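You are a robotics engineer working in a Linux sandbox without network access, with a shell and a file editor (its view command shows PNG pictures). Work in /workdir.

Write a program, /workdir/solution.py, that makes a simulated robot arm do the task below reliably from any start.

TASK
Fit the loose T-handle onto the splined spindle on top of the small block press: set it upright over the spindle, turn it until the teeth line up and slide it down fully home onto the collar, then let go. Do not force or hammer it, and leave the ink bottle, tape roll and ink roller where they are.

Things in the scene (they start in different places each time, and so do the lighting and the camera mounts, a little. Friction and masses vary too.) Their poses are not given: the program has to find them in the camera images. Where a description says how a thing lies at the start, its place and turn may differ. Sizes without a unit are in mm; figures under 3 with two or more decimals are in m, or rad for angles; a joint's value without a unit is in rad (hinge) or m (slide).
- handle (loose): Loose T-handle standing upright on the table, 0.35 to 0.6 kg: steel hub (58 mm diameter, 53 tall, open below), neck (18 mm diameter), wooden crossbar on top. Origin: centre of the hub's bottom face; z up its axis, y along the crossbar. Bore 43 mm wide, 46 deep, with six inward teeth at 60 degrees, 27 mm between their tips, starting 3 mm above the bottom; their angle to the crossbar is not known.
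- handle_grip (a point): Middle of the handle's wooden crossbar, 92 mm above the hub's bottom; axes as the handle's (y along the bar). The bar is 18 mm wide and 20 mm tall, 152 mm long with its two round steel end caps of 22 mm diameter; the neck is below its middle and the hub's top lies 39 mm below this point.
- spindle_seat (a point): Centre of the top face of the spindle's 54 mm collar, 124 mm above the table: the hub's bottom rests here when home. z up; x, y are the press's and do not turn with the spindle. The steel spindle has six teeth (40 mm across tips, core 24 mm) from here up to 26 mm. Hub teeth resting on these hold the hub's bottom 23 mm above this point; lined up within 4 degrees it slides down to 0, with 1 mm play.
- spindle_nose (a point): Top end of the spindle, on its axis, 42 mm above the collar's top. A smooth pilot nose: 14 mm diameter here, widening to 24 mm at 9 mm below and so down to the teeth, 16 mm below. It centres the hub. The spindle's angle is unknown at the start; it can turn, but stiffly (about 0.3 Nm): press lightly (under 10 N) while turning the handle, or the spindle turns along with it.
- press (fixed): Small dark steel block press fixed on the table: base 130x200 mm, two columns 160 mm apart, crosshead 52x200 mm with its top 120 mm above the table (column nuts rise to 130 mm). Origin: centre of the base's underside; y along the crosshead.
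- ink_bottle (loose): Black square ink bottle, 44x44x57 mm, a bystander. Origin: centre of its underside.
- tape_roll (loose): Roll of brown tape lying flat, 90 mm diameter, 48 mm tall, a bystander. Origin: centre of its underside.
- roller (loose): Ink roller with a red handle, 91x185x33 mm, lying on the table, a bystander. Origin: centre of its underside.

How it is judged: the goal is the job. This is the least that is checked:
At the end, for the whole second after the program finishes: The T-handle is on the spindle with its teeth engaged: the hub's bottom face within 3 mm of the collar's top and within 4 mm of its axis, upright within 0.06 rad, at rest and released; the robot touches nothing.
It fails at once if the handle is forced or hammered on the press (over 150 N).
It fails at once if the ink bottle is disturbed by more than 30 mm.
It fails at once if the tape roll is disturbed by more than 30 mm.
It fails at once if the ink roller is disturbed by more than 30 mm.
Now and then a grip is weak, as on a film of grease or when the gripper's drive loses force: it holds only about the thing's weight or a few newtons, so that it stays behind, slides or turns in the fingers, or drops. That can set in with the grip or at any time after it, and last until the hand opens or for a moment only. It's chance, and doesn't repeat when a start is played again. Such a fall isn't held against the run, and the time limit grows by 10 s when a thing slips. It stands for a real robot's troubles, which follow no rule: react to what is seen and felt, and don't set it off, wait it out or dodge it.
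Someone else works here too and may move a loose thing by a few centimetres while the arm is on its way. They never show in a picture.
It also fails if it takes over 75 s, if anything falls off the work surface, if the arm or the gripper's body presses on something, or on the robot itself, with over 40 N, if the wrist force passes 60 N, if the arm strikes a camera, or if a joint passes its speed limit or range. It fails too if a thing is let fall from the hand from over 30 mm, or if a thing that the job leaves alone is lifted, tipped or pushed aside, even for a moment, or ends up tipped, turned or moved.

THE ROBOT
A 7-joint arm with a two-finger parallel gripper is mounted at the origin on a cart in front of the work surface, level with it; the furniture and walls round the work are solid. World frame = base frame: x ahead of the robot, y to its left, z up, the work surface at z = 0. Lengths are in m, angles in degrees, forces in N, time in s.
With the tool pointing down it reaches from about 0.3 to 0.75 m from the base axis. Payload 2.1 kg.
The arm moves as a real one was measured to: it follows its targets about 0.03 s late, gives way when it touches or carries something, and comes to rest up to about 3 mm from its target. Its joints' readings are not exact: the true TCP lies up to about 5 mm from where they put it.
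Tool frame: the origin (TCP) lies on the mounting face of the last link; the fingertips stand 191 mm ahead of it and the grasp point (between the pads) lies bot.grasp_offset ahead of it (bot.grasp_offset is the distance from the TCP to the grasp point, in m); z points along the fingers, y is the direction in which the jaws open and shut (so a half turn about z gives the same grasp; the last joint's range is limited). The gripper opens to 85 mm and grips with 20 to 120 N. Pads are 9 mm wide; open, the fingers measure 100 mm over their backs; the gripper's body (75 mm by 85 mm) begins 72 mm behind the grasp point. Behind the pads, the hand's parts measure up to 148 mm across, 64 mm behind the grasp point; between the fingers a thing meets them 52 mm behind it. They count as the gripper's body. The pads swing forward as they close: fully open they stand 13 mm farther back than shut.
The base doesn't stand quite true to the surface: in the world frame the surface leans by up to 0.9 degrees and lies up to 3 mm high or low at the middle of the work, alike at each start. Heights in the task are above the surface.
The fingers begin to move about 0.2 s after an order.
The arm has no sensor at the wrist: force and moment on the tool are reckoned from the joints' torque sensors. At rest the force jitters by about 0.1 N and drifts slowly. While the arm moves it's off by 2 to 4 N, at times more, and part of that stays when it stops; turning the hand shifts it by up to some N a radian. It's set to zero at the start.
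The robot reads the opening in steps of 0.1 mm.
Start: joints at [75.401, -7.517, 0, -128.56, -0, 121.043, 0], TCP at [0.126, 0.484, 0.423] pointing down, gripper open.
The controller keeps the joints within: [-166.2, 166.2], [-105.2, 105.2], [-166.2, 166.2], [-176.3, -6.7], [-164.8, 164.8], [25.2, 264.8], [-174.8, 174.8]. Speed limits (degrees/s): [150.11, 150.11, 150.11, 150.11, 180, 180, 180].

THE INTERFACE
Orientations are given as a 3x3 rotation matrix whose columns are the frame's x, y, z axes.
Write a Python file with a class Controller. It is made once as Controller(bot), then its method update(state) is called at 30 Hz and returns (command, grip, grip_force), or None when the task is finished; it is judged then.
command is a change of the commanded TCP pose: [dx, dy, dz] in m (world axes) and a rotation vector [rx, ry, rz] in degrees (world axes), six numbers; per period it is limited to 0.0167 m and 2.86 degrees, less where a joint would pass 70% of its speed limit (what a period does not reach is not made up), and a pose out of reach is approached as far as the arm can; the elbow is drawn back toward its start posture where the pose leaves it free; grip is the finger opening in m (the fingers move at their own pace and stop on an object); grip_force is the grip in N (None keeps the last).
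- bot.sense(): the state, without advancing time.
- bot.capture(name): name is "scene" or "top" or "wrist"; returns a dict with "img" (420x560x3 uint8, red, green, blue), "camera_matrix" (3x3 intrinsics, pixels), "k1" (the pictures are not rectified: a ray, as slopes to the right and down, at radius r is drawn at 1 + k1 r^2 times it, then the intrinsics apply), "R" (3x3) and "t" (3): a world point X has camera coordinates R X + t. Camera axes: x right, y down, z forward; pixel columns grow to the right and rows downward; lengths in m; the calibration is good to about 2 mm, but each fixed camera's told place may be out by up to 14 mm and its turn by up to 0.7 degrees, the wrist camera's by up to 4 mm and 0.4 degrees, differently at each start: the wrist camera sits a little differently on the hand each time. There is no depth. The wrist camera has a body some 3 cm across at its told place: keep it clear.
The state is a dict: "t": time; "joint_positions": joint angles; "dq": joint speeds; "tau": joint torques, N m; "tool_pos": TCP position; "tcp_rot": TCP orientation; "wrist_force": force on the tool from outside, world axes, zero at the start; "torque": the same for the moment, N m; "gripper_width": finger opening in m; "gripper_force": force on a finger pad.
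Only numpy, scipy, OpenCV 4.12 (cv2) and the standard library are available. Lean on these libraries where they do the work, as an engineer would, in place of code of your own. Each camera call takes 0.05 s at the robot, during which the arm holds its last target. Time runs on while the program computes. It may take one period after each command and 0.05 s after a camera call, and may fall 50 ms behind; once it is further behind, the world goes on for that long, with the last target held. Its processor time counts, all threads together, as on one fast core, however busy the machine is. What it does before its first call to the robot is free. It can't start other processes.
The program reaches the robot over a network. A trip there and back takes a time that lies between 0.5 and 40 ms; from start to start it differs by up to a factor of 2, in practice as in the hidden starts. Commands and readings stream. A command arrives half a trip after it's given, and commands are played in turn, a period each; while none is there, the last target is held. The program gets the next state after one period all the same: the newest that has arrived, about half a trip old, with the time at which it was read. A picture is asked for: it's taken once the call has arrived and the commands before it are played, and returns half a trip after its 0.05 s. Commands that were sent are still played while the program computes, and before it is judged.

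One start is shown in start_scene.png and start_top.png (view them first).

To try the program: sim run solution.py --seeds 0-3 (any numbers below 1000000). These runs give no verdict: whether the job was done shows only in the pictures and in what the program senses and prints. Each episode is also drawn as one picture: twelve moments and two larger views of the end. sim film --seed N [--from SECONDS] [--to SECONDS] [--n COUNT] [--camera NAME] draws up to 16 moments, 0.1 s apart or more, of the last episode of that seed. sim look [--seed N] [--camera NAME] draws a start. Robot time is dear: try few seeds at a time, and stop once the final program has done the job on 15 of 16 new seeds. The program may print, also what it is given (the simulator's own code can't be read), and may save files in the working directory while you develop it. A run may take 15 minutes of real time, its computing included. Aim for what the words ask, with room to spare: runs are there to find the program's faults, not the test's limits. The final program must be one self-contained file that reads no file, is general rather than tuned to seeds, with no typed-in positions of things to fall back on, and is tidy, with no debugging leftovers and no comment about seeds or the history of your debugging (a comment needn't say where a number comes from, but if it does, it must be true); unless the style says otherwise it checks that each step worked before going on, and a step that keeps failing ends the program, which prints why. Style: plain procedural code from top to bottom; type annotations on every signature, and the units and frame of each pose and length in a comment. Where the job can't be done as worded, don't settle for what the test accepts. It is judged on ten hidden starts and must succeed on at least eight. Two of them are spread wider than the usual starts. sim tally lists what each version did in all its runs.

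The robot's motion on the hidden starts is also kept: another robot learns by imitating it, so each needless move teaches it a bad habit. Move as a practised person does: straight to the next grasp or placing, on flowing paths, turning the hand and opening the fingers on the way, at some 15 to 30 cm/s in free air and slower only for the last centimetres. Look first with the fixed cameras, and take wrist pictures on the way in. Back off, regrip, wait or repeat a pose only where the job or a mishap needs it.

```bash
cd /workdir; ls -la; sim --help; nproc; python3 -V
```

View /workdir/start_scene.png

View /workdir/start_top.png

```text
total 816
drwxr-xr-x  3 agent agent   4096 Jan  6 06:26 .
drwxr-xr-x 23 root  root    4096 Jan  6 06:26 ..
drwxr-xr-x  2 agent agent   4096 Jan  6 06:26 pics
-rw-r--r--  1 agent agent 425922 Jan  1  1970 start_scene.png
-rw-r--r--  1 agent agent 396194 Jan  1  1970 start_top.png
usage: sim [-h] {run,look,film,tally} ...

positional arguments:
  {run,look,film,tally}

options:
  -h, --help            show this help message and exit
4
Python 3.13.15
```

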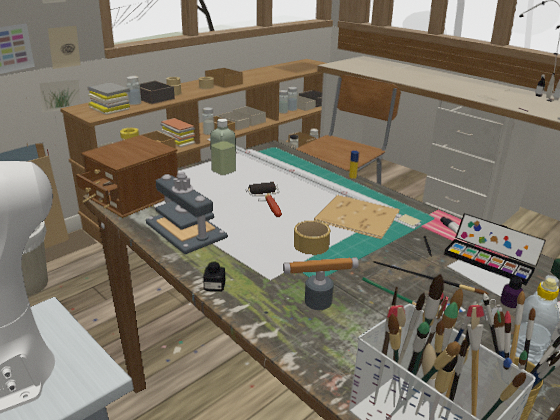

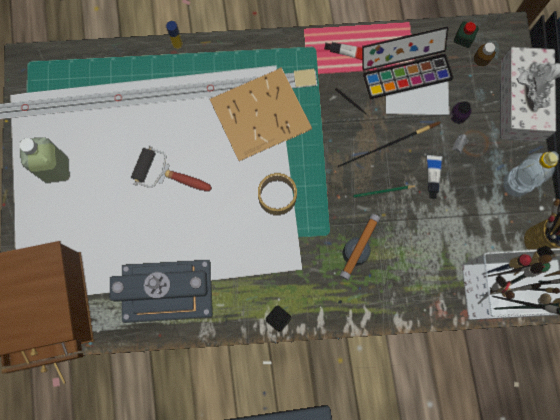

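```bash
cd /workdir; for c in run look film tally; do sim $c --help; done; ls pics; sim tally; python3 -c "import cv2,scipy,numpy;print(cv2.__version__,scipy.__version__,numpy.__version__)"; pip list 2>/dev/null
```

```text
usage: sim run [-h] [--seeds SEEDS] [--film] program

positional arguments:
  program

options:
  -h, --help     show this help message and exit
  --seeds SEEDS
  --film
usage: sim look [-h] [--seed SEED] [--camera CAMERA]

options:
  -h, --help       show this help message and exit
  --seed SEED
  --camera CAMERA
usage: sim film [-h] [--seed SEED] [--from START] [--to STOP] [--n N]
                [--camera CAMERA]

options:
  -h, --help       show this help message and exit
  --seed SEED
  --from START
  --to STOP
  --n N
  --camera CAMERA
usage: sim tally [-h] [program]

positional arguments:
  program

options:
  -h, --help  show this help message and exit
no runs yet
4.12.0 1.16.1 2.3.5
```

```bash
cd /workdir; mkdir -p data dev; cat > dev/cap.py <<'E'
import numpy as np, pickle, os, time
class Controller:
    def __init__(s, bot):
        s.bot=bot
        d={n:bot.capture(n) for n in ("scene","top","wrist")}
        d['state']=bot.sense(); d['go']=bot.grasp_offset
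        k=len([f for f in os.listdir('/workdir/data') if f.startswith('cap')])
        pickle.dump(d,open('/workdir/data/cap_%d.pkl'%k,'wb'))
        np.set_printoptions(precision=4,suppress=True)
        if k==0:
            print(d['state'],d['go'],[a for a in dir(bot) if a[0]!='_'])
            for n in ("scene","top","wrist"):
                c=d[n]; print(n,{a:b for a,b in c.items() if a!='img'}, -c['R'].T@c['t'])
    def update(s,state): return None
E
time sim run dev/cap.py --seeds 0; ls pics data
```

```text
seed 0: ran (1.49 s)
  peaks (forces smoothed over 0.04 s; joint_speed as a share of its limit): {'wrist_N': 0.04, 'joint_speed': 0.0}
  printed:
    {'t': 0.1833, 'joint_positions': array([  75.3894,   -7.5672,   -0.0002, -128.7062,   -0.0039,  121.0703,
             -0.    ]), 'dq': array([ 0.0688,  0.1066, -0.0562, -0.0186, -0.0376,  0.0415,  0.022 ]), 'tau': array([  0.1615, -26.5812,   0.0802,  24.0807,   0.7152,   2.612 ,
             0.0951]), 'tool_pos': array([0.126 , 0.4832, 0.422 ]), 'tcp_rot': array([[ 0.2522,  0.9677, -0.0002],
           [ 0.9677, -0.2522, -0.0012],
           [-0.0012,  0.0001, -1.    ]]), 'wrist_force': array([ 0.0406,  0.0457, -0.0062]), 'torque': array([0.012 , 0.0064, 0.0063]), 'gripper_force': 0.0, 'gripper_width': 0.085384} 0.1727 ['PlanningError', 'capture', 'grasp_offset', 'sense']
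    scene {'camera_matrix': array([[509.5166,   0.    , 274.5162],
           [  0.    , 509.5166, 207.9611],
           [  0.    ,   0.    ,   1.    ]]), 'k1': -0.1152689826626412, 'R': array([[ 0.6793, -0.7332, -0.0303],
           [-0.3606, -0.2976, -0.884 ],
           [ 0.6391,  0.6114, -0.4666]]), 't': array([-0.4613,  0.3062,  0.8731])} [-0.1342 -0.7809  0.6641]
    top {'camera_matrix': array([[628.2668,   0.    , 277.4413],
           [  0.    , 628.2668, 224.1631],
           [  0.    ,   0.    ,   1.    ]]), 'k1': 0.02576265571582239, 'R': array([[-0.0102, -0.9999,  0.0069],
           [-0.9795,  0.0086, -0.201 ],
           [ 0.201 , -0.0088, -0.9796]]), 't': array([-0.0352,  0.6452,  1.3077])} [ 0.3688 -0.0293  1.4109]
    wrist {'camera_matrix': array([[455.0514,   0.    , 290.2294],
           [  0.    , 455.0514, 214.4587],
           [  0.    ,   0.    ,   1.    ]]), 'k1': -0.05189344454623598, 'R': array([[-0.968 ,  0.2511, -0.0001],
           [ 0.24  ,  0.9254,  0.2935],
           [ 0.0738,  0.2841, -0.956 ]]), 't': array([ 0.0194, -0.5159,  0.2632])} [0.1232 0.3977 0.403 ]
1 run
data:
cap_0.pkl

pics:

real	0m6.306s
user	0m0.028s
sys	0m0.005s
```

```bash
cd /workdir; sim run dev/cap.py --seeds 1-15 | tail -3; cat > dev/mont.py <<'E'
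import pickle,cv2,numpy as np
D=[pickle.load(open(f'data/cap_{i}.pkl','rb')) for i in range(16)]
for n in ('scene','top','wrist'):
  for h in (0,1):
    ims=[d[n]['img'][:,:,::-1] for d in D[h*8:h*8+8]]+[np.zeros((420,560,3),np.uint8)]
    cv2.imwrite(f'pics/m_{n}{h}.png',np.vstack([np.hstack(ims[i*3:i*3+3]) for i in range(3)]))
np.set_printoptions(precision=4,suppress=True)
for d in D:
    s=d['state'];c=d['wrist']
    print([(-d[n]['R'].T@d[n]['t']) for n in ('scene','top')], s['tcp_rot'].T@(-c['R'].T@c['t']-s['tool_pos']), c['R'][2]@s['tcp_rot'],c['camera_matrix'][0,0],c['k1'])
E
python3 dev/mont.py
```

View /workdir/pics/m_top0.png

View /workdir/pics/m_top1.png

View /workdir/pics/m_scene0.png

```text
seed 15: ran (1.5 s)
  peaks (forces smoothed over 0.04 s; joint_speed as a share of its limit): {'wrist_N': 0.04, 'joint_speed': 0.0}
15 run
[array([-0.1342, -0.7809,  0.6641]), array([ 0.3688, -0.0293,  1.4109])] [-0.0834  0.0188  0.0192] [ 0.2946 -0.0003  0.9556] 455.0514128146039 -0.05189344454623598
[array([-0.1293, -0.7613,  0.6694]), array([ 0.3663, -0.0481,  1.4312])] [-0.0834  0.0188  0.0192] [ 0.2946 -0.0003  0.9556] 455.0514128146039 -0.05189344454623598
[array([-0.1146, -0.7602,  0.6589]), array([ 0.3587, -0.037 ,  1.4001])] [-0.0834  0.0188  0.0192] [ 0.2946 -0.0003  0.9556] 455.0514128146039 -0.05189344454623598
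[array([-0.1414, -0.7748,  0.6647]), array([ 0.352 , -0.0481,  1.438 ])] [-0.0834  0.0188  0.0192] [ 0.2946 -0.0003  0.9556] 455.0514128146039 -0.05189344454623598
[array([-0.1242, -0.7521,  0.6875]), array([ 0.3622, -0.039 ,  1.3931])] [-0.0834  0.0188  0.0192] [ 0.2946 -0.0003  0.9556] 455.0514128146039 -0.05189344454623598
[array([-0.1254, -0.7478,  0.663 ]), array([ 0.3381, -0.0407,  1.4269])] [-0.0834  0.0188  0.0192] [ 0.2946 -0.0003  0.9556] 455.0514128146039 -0.05189344454623598
[array([-0.1495, -0.7677,  0.6573]), array([ 0.3574, -0.031 ,  1.3977])] [-0.0834  0.0188  0.0192] [ 0.2946 -0.0003  0.9556] 455.0514128146039 -0.05189344454623598
[array([-0.1147, -0.7455,  0.6888]), array([ 0.3425, -0.0566,  1.4299])] [-0.0834  0.0188  0.0192] [ 0.2946 -0.0003  0.9556] 455.0514128146039 -0.05189344454623598
[array([-0.1448, -0.7589,  0.6796]), array([ 0.3382, -0.0378,  1.4259])] [-0.0834  0.0188  0.0192] [ 0.2946 -0.0003  0.9556] 455.0514128146039 -0.05189344454623598
[array([-0.1419, -0.7447,  0.66  ]), array([ 0.34  , -0.0411,  1.4302])] [-0.0834  0.0188  0.0192] [ 0.2946 -0.0003  0.9556] 455.0514128146039 -0.05189344454623598
[array([-0.1484, -0.7549,  0.6787]), array([ 0.336 , -0.0429,  1.4013])] [-0.0834  0.0188  0.0192] [ 0.2946 -0.0003  0.9556] 455.0514128146039 -0.05189344454623598
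[array([-0.1475, -0.7525,  0.6606]), array([ 0.3527, -0.0495,  1.4322])] [-0.0834  0.0188  0.0192] [ 0.2946 -0.0003  0.9556] 455.0514128146039 -0.05189344454623598
[array([-0.12  , -0.7588,  0.6709]), array([ 0.3404, -0.0483,  1.4296])] [-0.0834  0.0188  0.0192] [ 0.2946 -0.0003  0.9556] 455.0514128146039 -0.05189344454623598
[array([-0.1325, -0.7584,  0.6616]), array([ 0.3641, -0.0531,  1.4132])] [-0.0834  0.0188  0.0192] [ 0.2946 -0.0003  0.9556] 455.0514128146039 -0.05189344454623598
[array([-0.1309, -0.7589,  0.6578]), array([ 0.338 , -0.0384,  1.4022])] [-0.0834  0.0188  0.0192] [ 0.2946 -0.0003  0.9556] 455.0514128146039 -0.05189344454623598
[array([-0.1557, -0.7656,  0.6517]), array([ 0.3476, -0.0588,  1.4034])] [-0.0834  0.0188  0.0192] [ 0.2946 -0.0003  0.9556] 455.0514128146039 -0.05189344454623598
```

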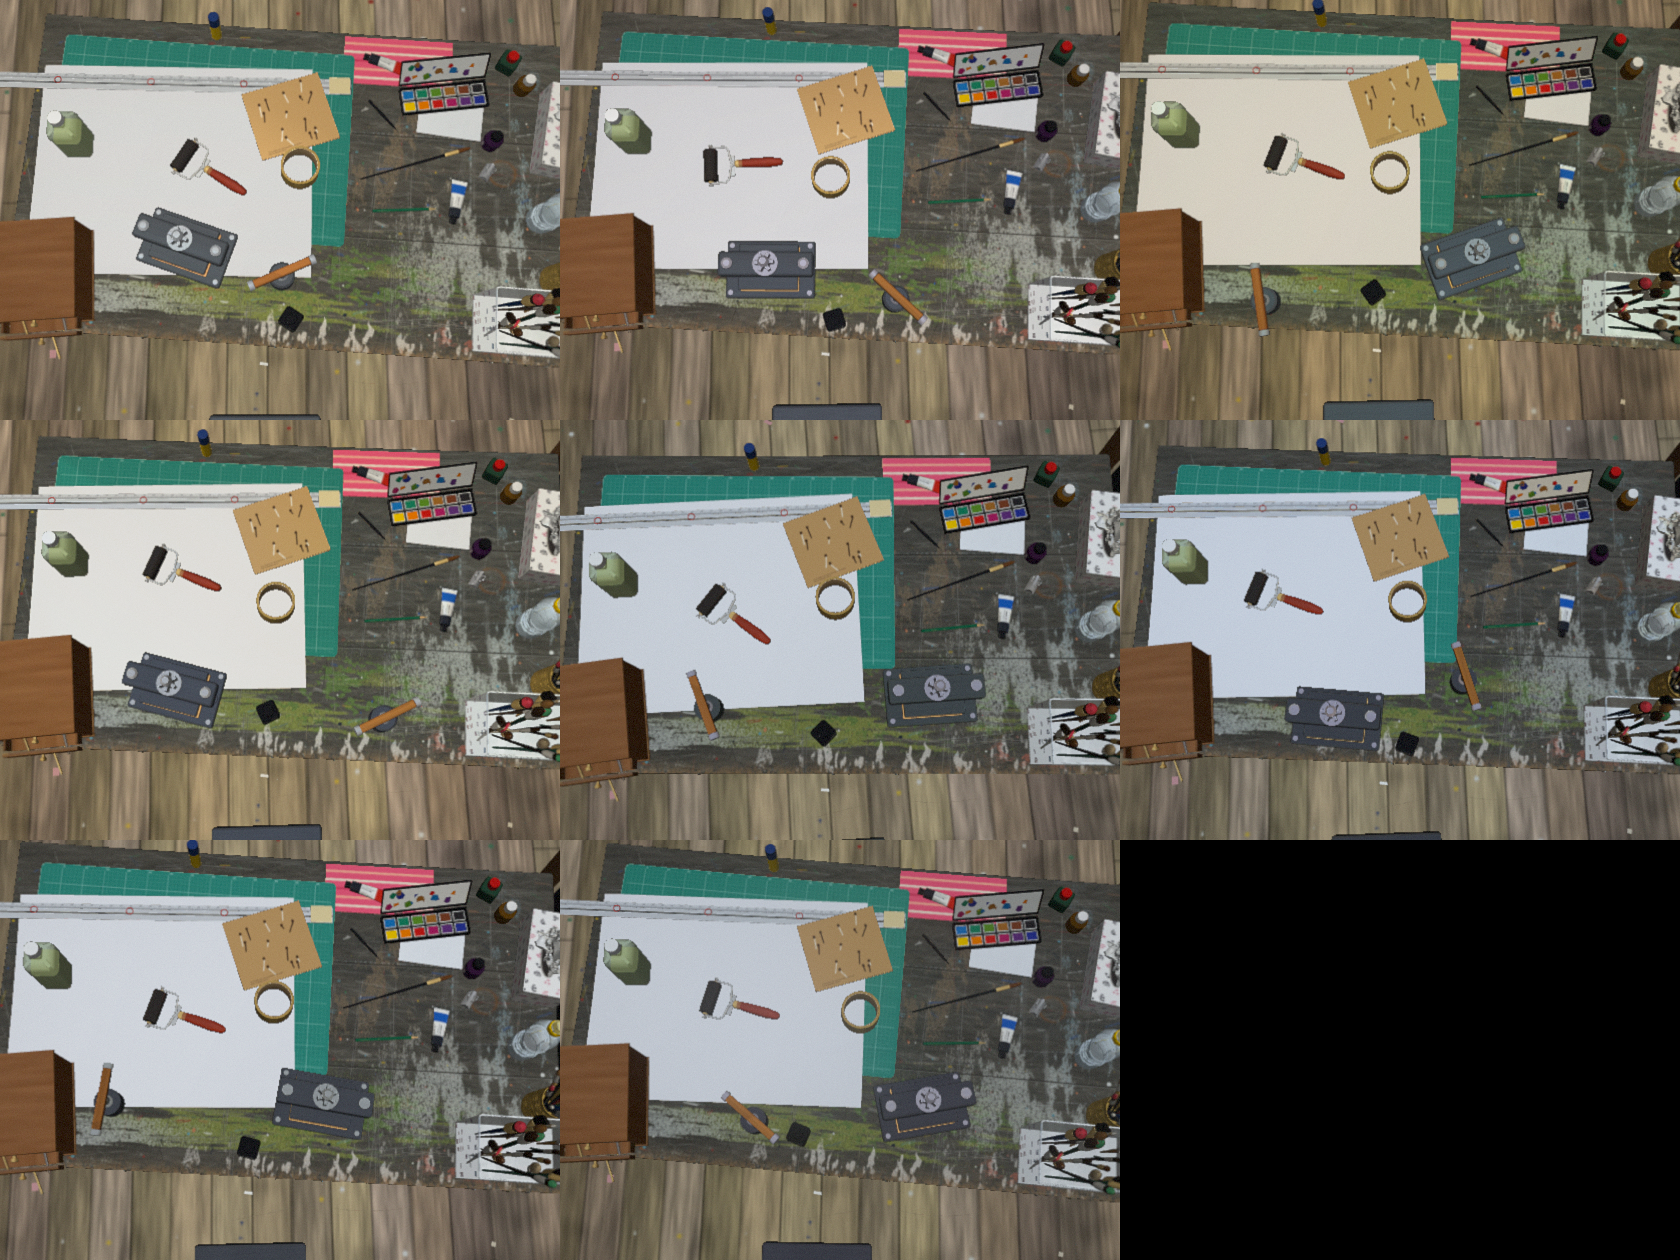

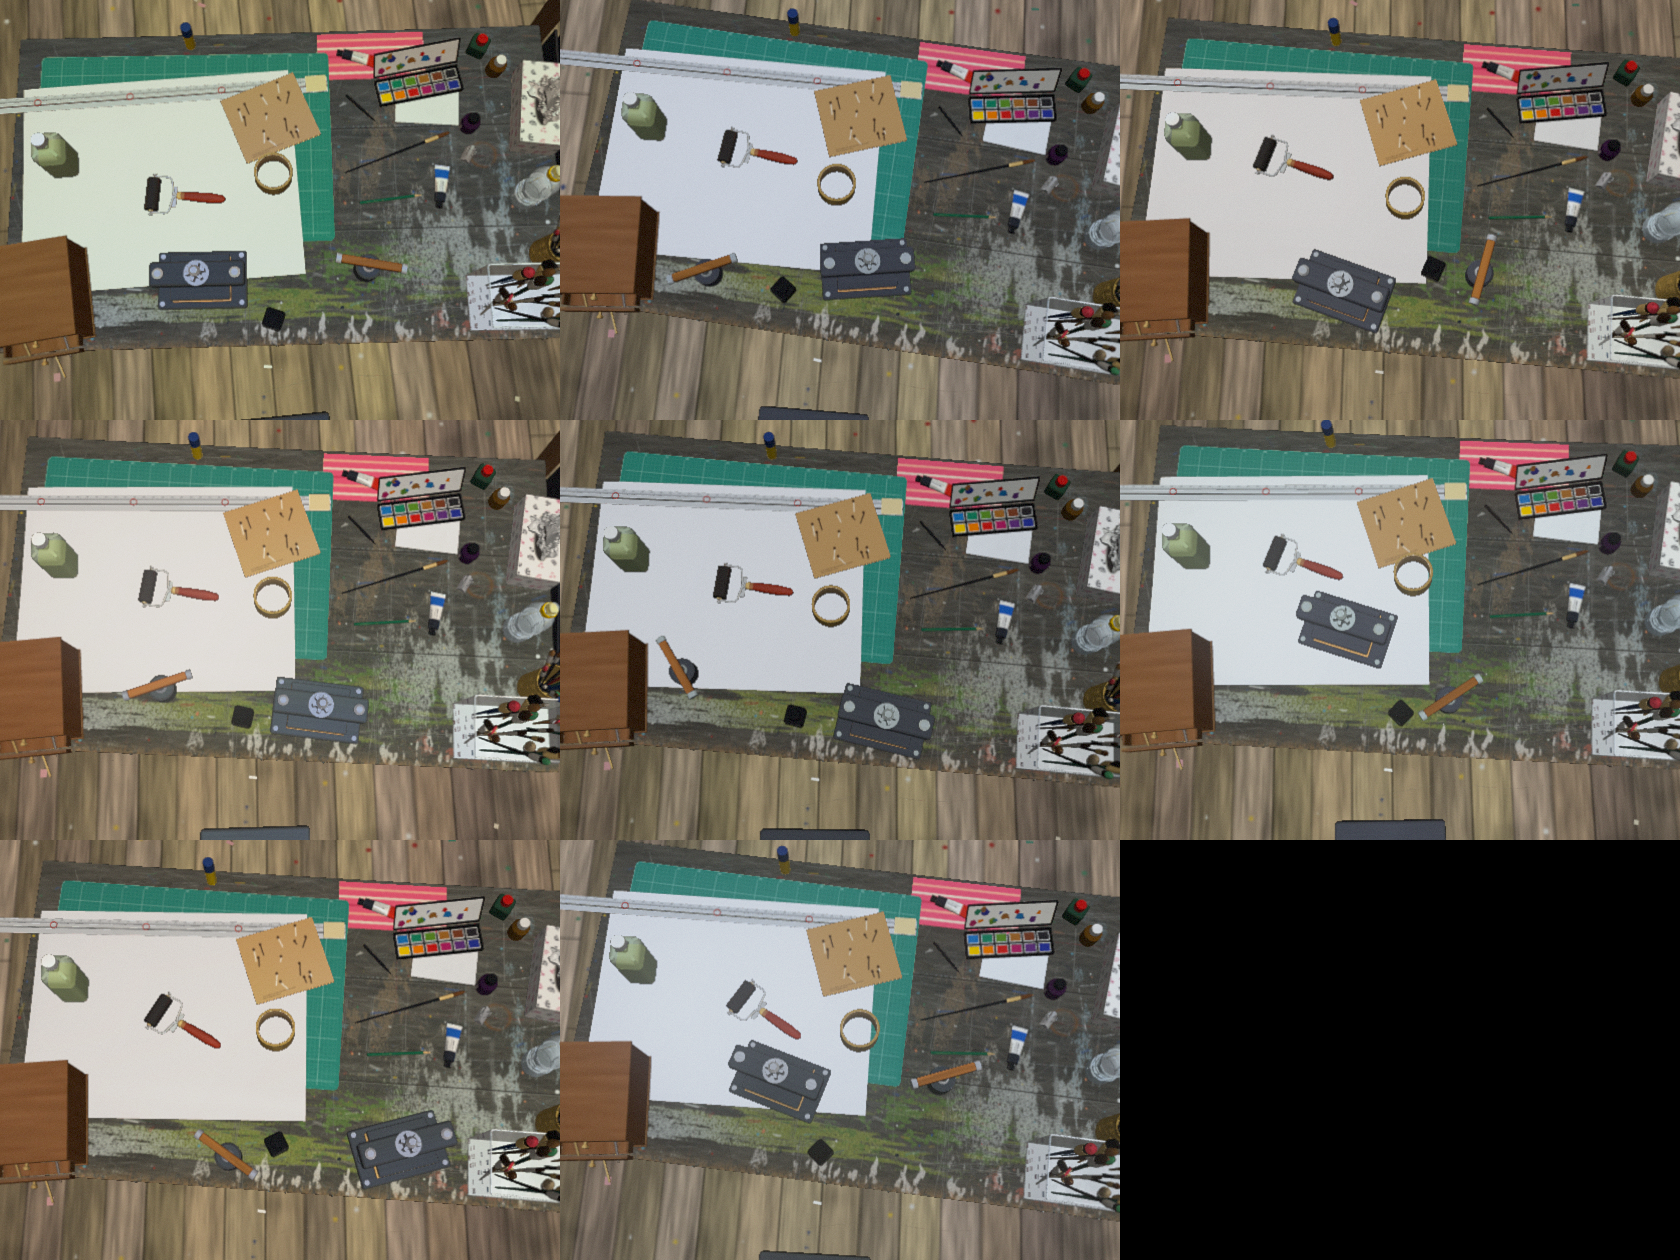

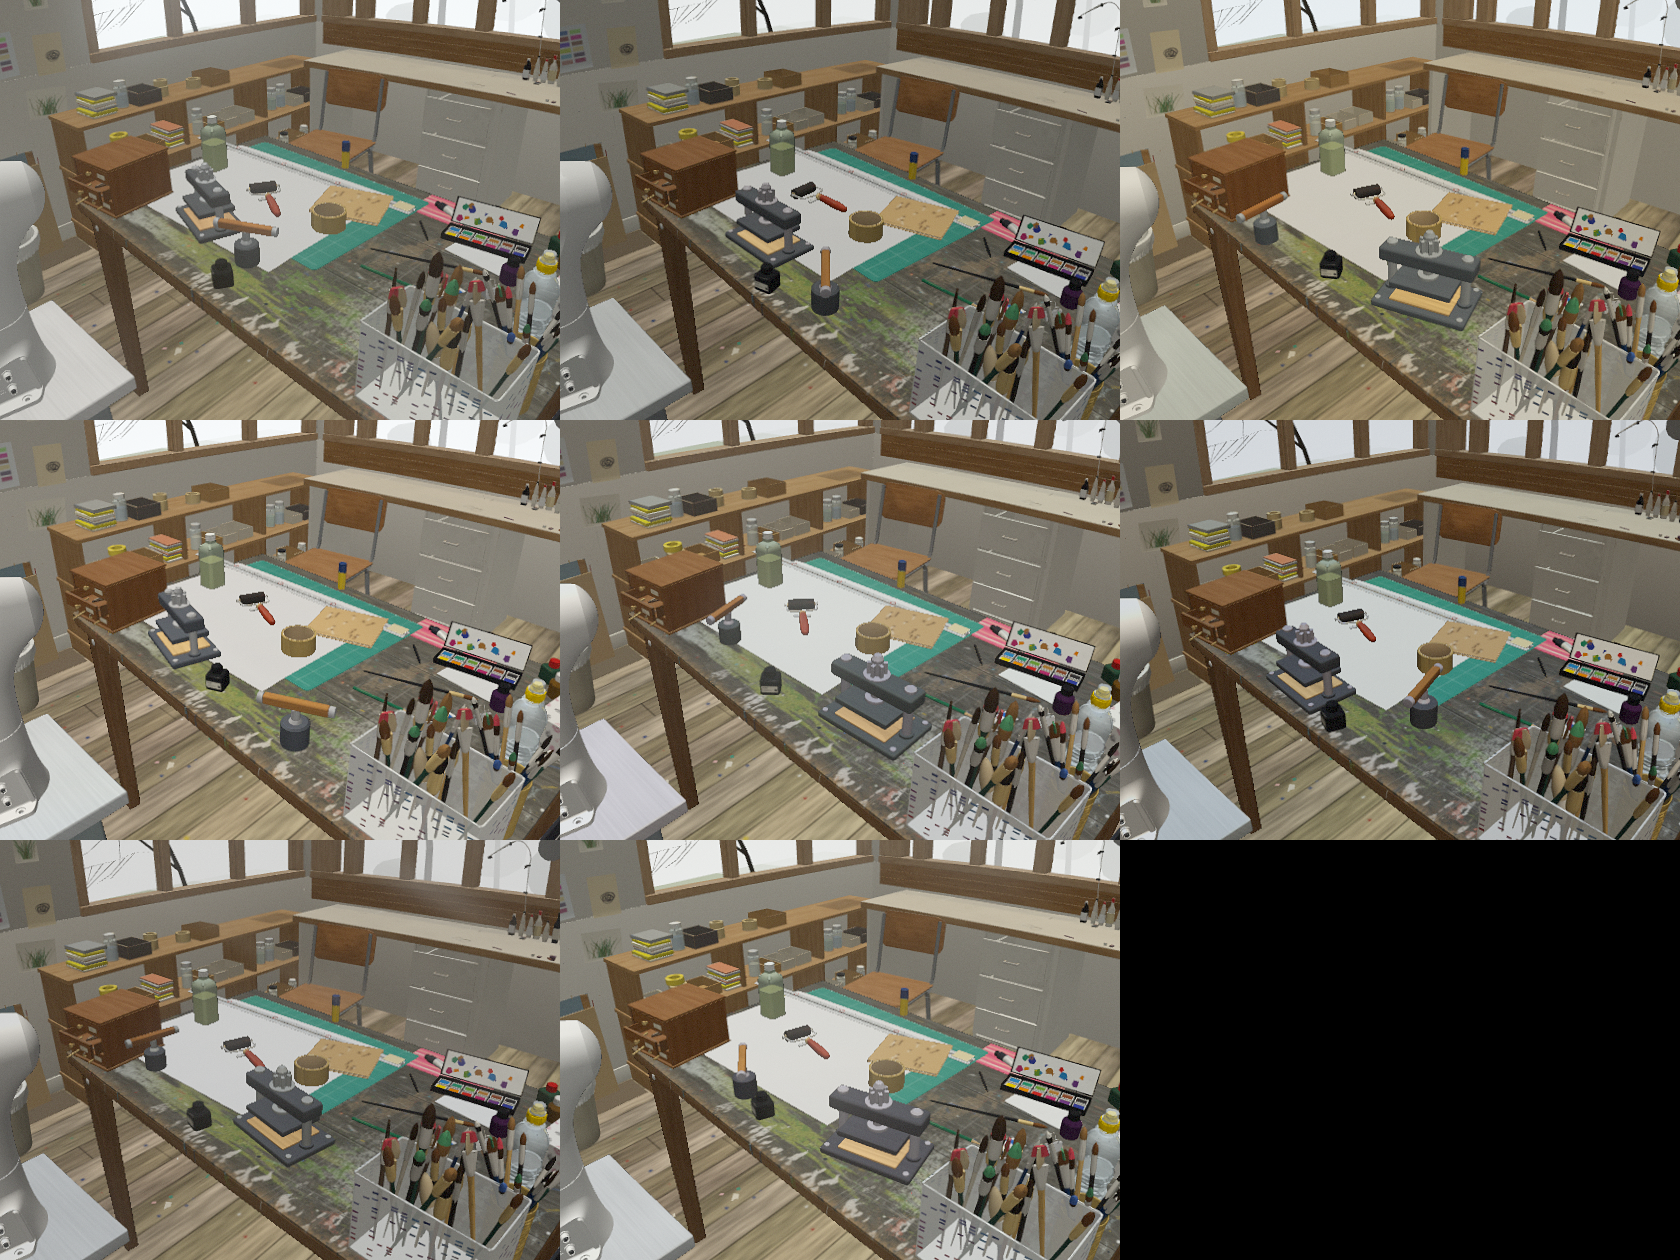

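```bash
cd /workdir; cat > dev/z.py <<'E'
import pickle,cv2,numpy as np
D=[pickle.load(open(f'data/cap_{i}.pkl','rb')) for i in range(16)]
a=cv2.resize(D[0]['top']['img'][190:340,120:330,::-1],None,fx=4,fy=4,interpolation=cv2.INTER_CUBIC)
b=cv2.resize(D[9]['top']['img'][190:340,60:270,::-1],None,fx=4,fy=4,interpolation=cv2.INTER_CUBIC)
c=cv2.resize(D[2]['scene']['img'][190:340,200:410,::-1],None,fx=4,fy=4,interpolation=cv2.INTER_CUBIC)
d=cv2.resize(D[0]['wrist']['img'][:,:,::-1],(840,600))
cv2.imwrite('pics/z.png',np.vstack([np.hstack([a,b]),np.hstack([c,d])]))
E
python3 dev/z.py
```

View /workdir/pics/z.png

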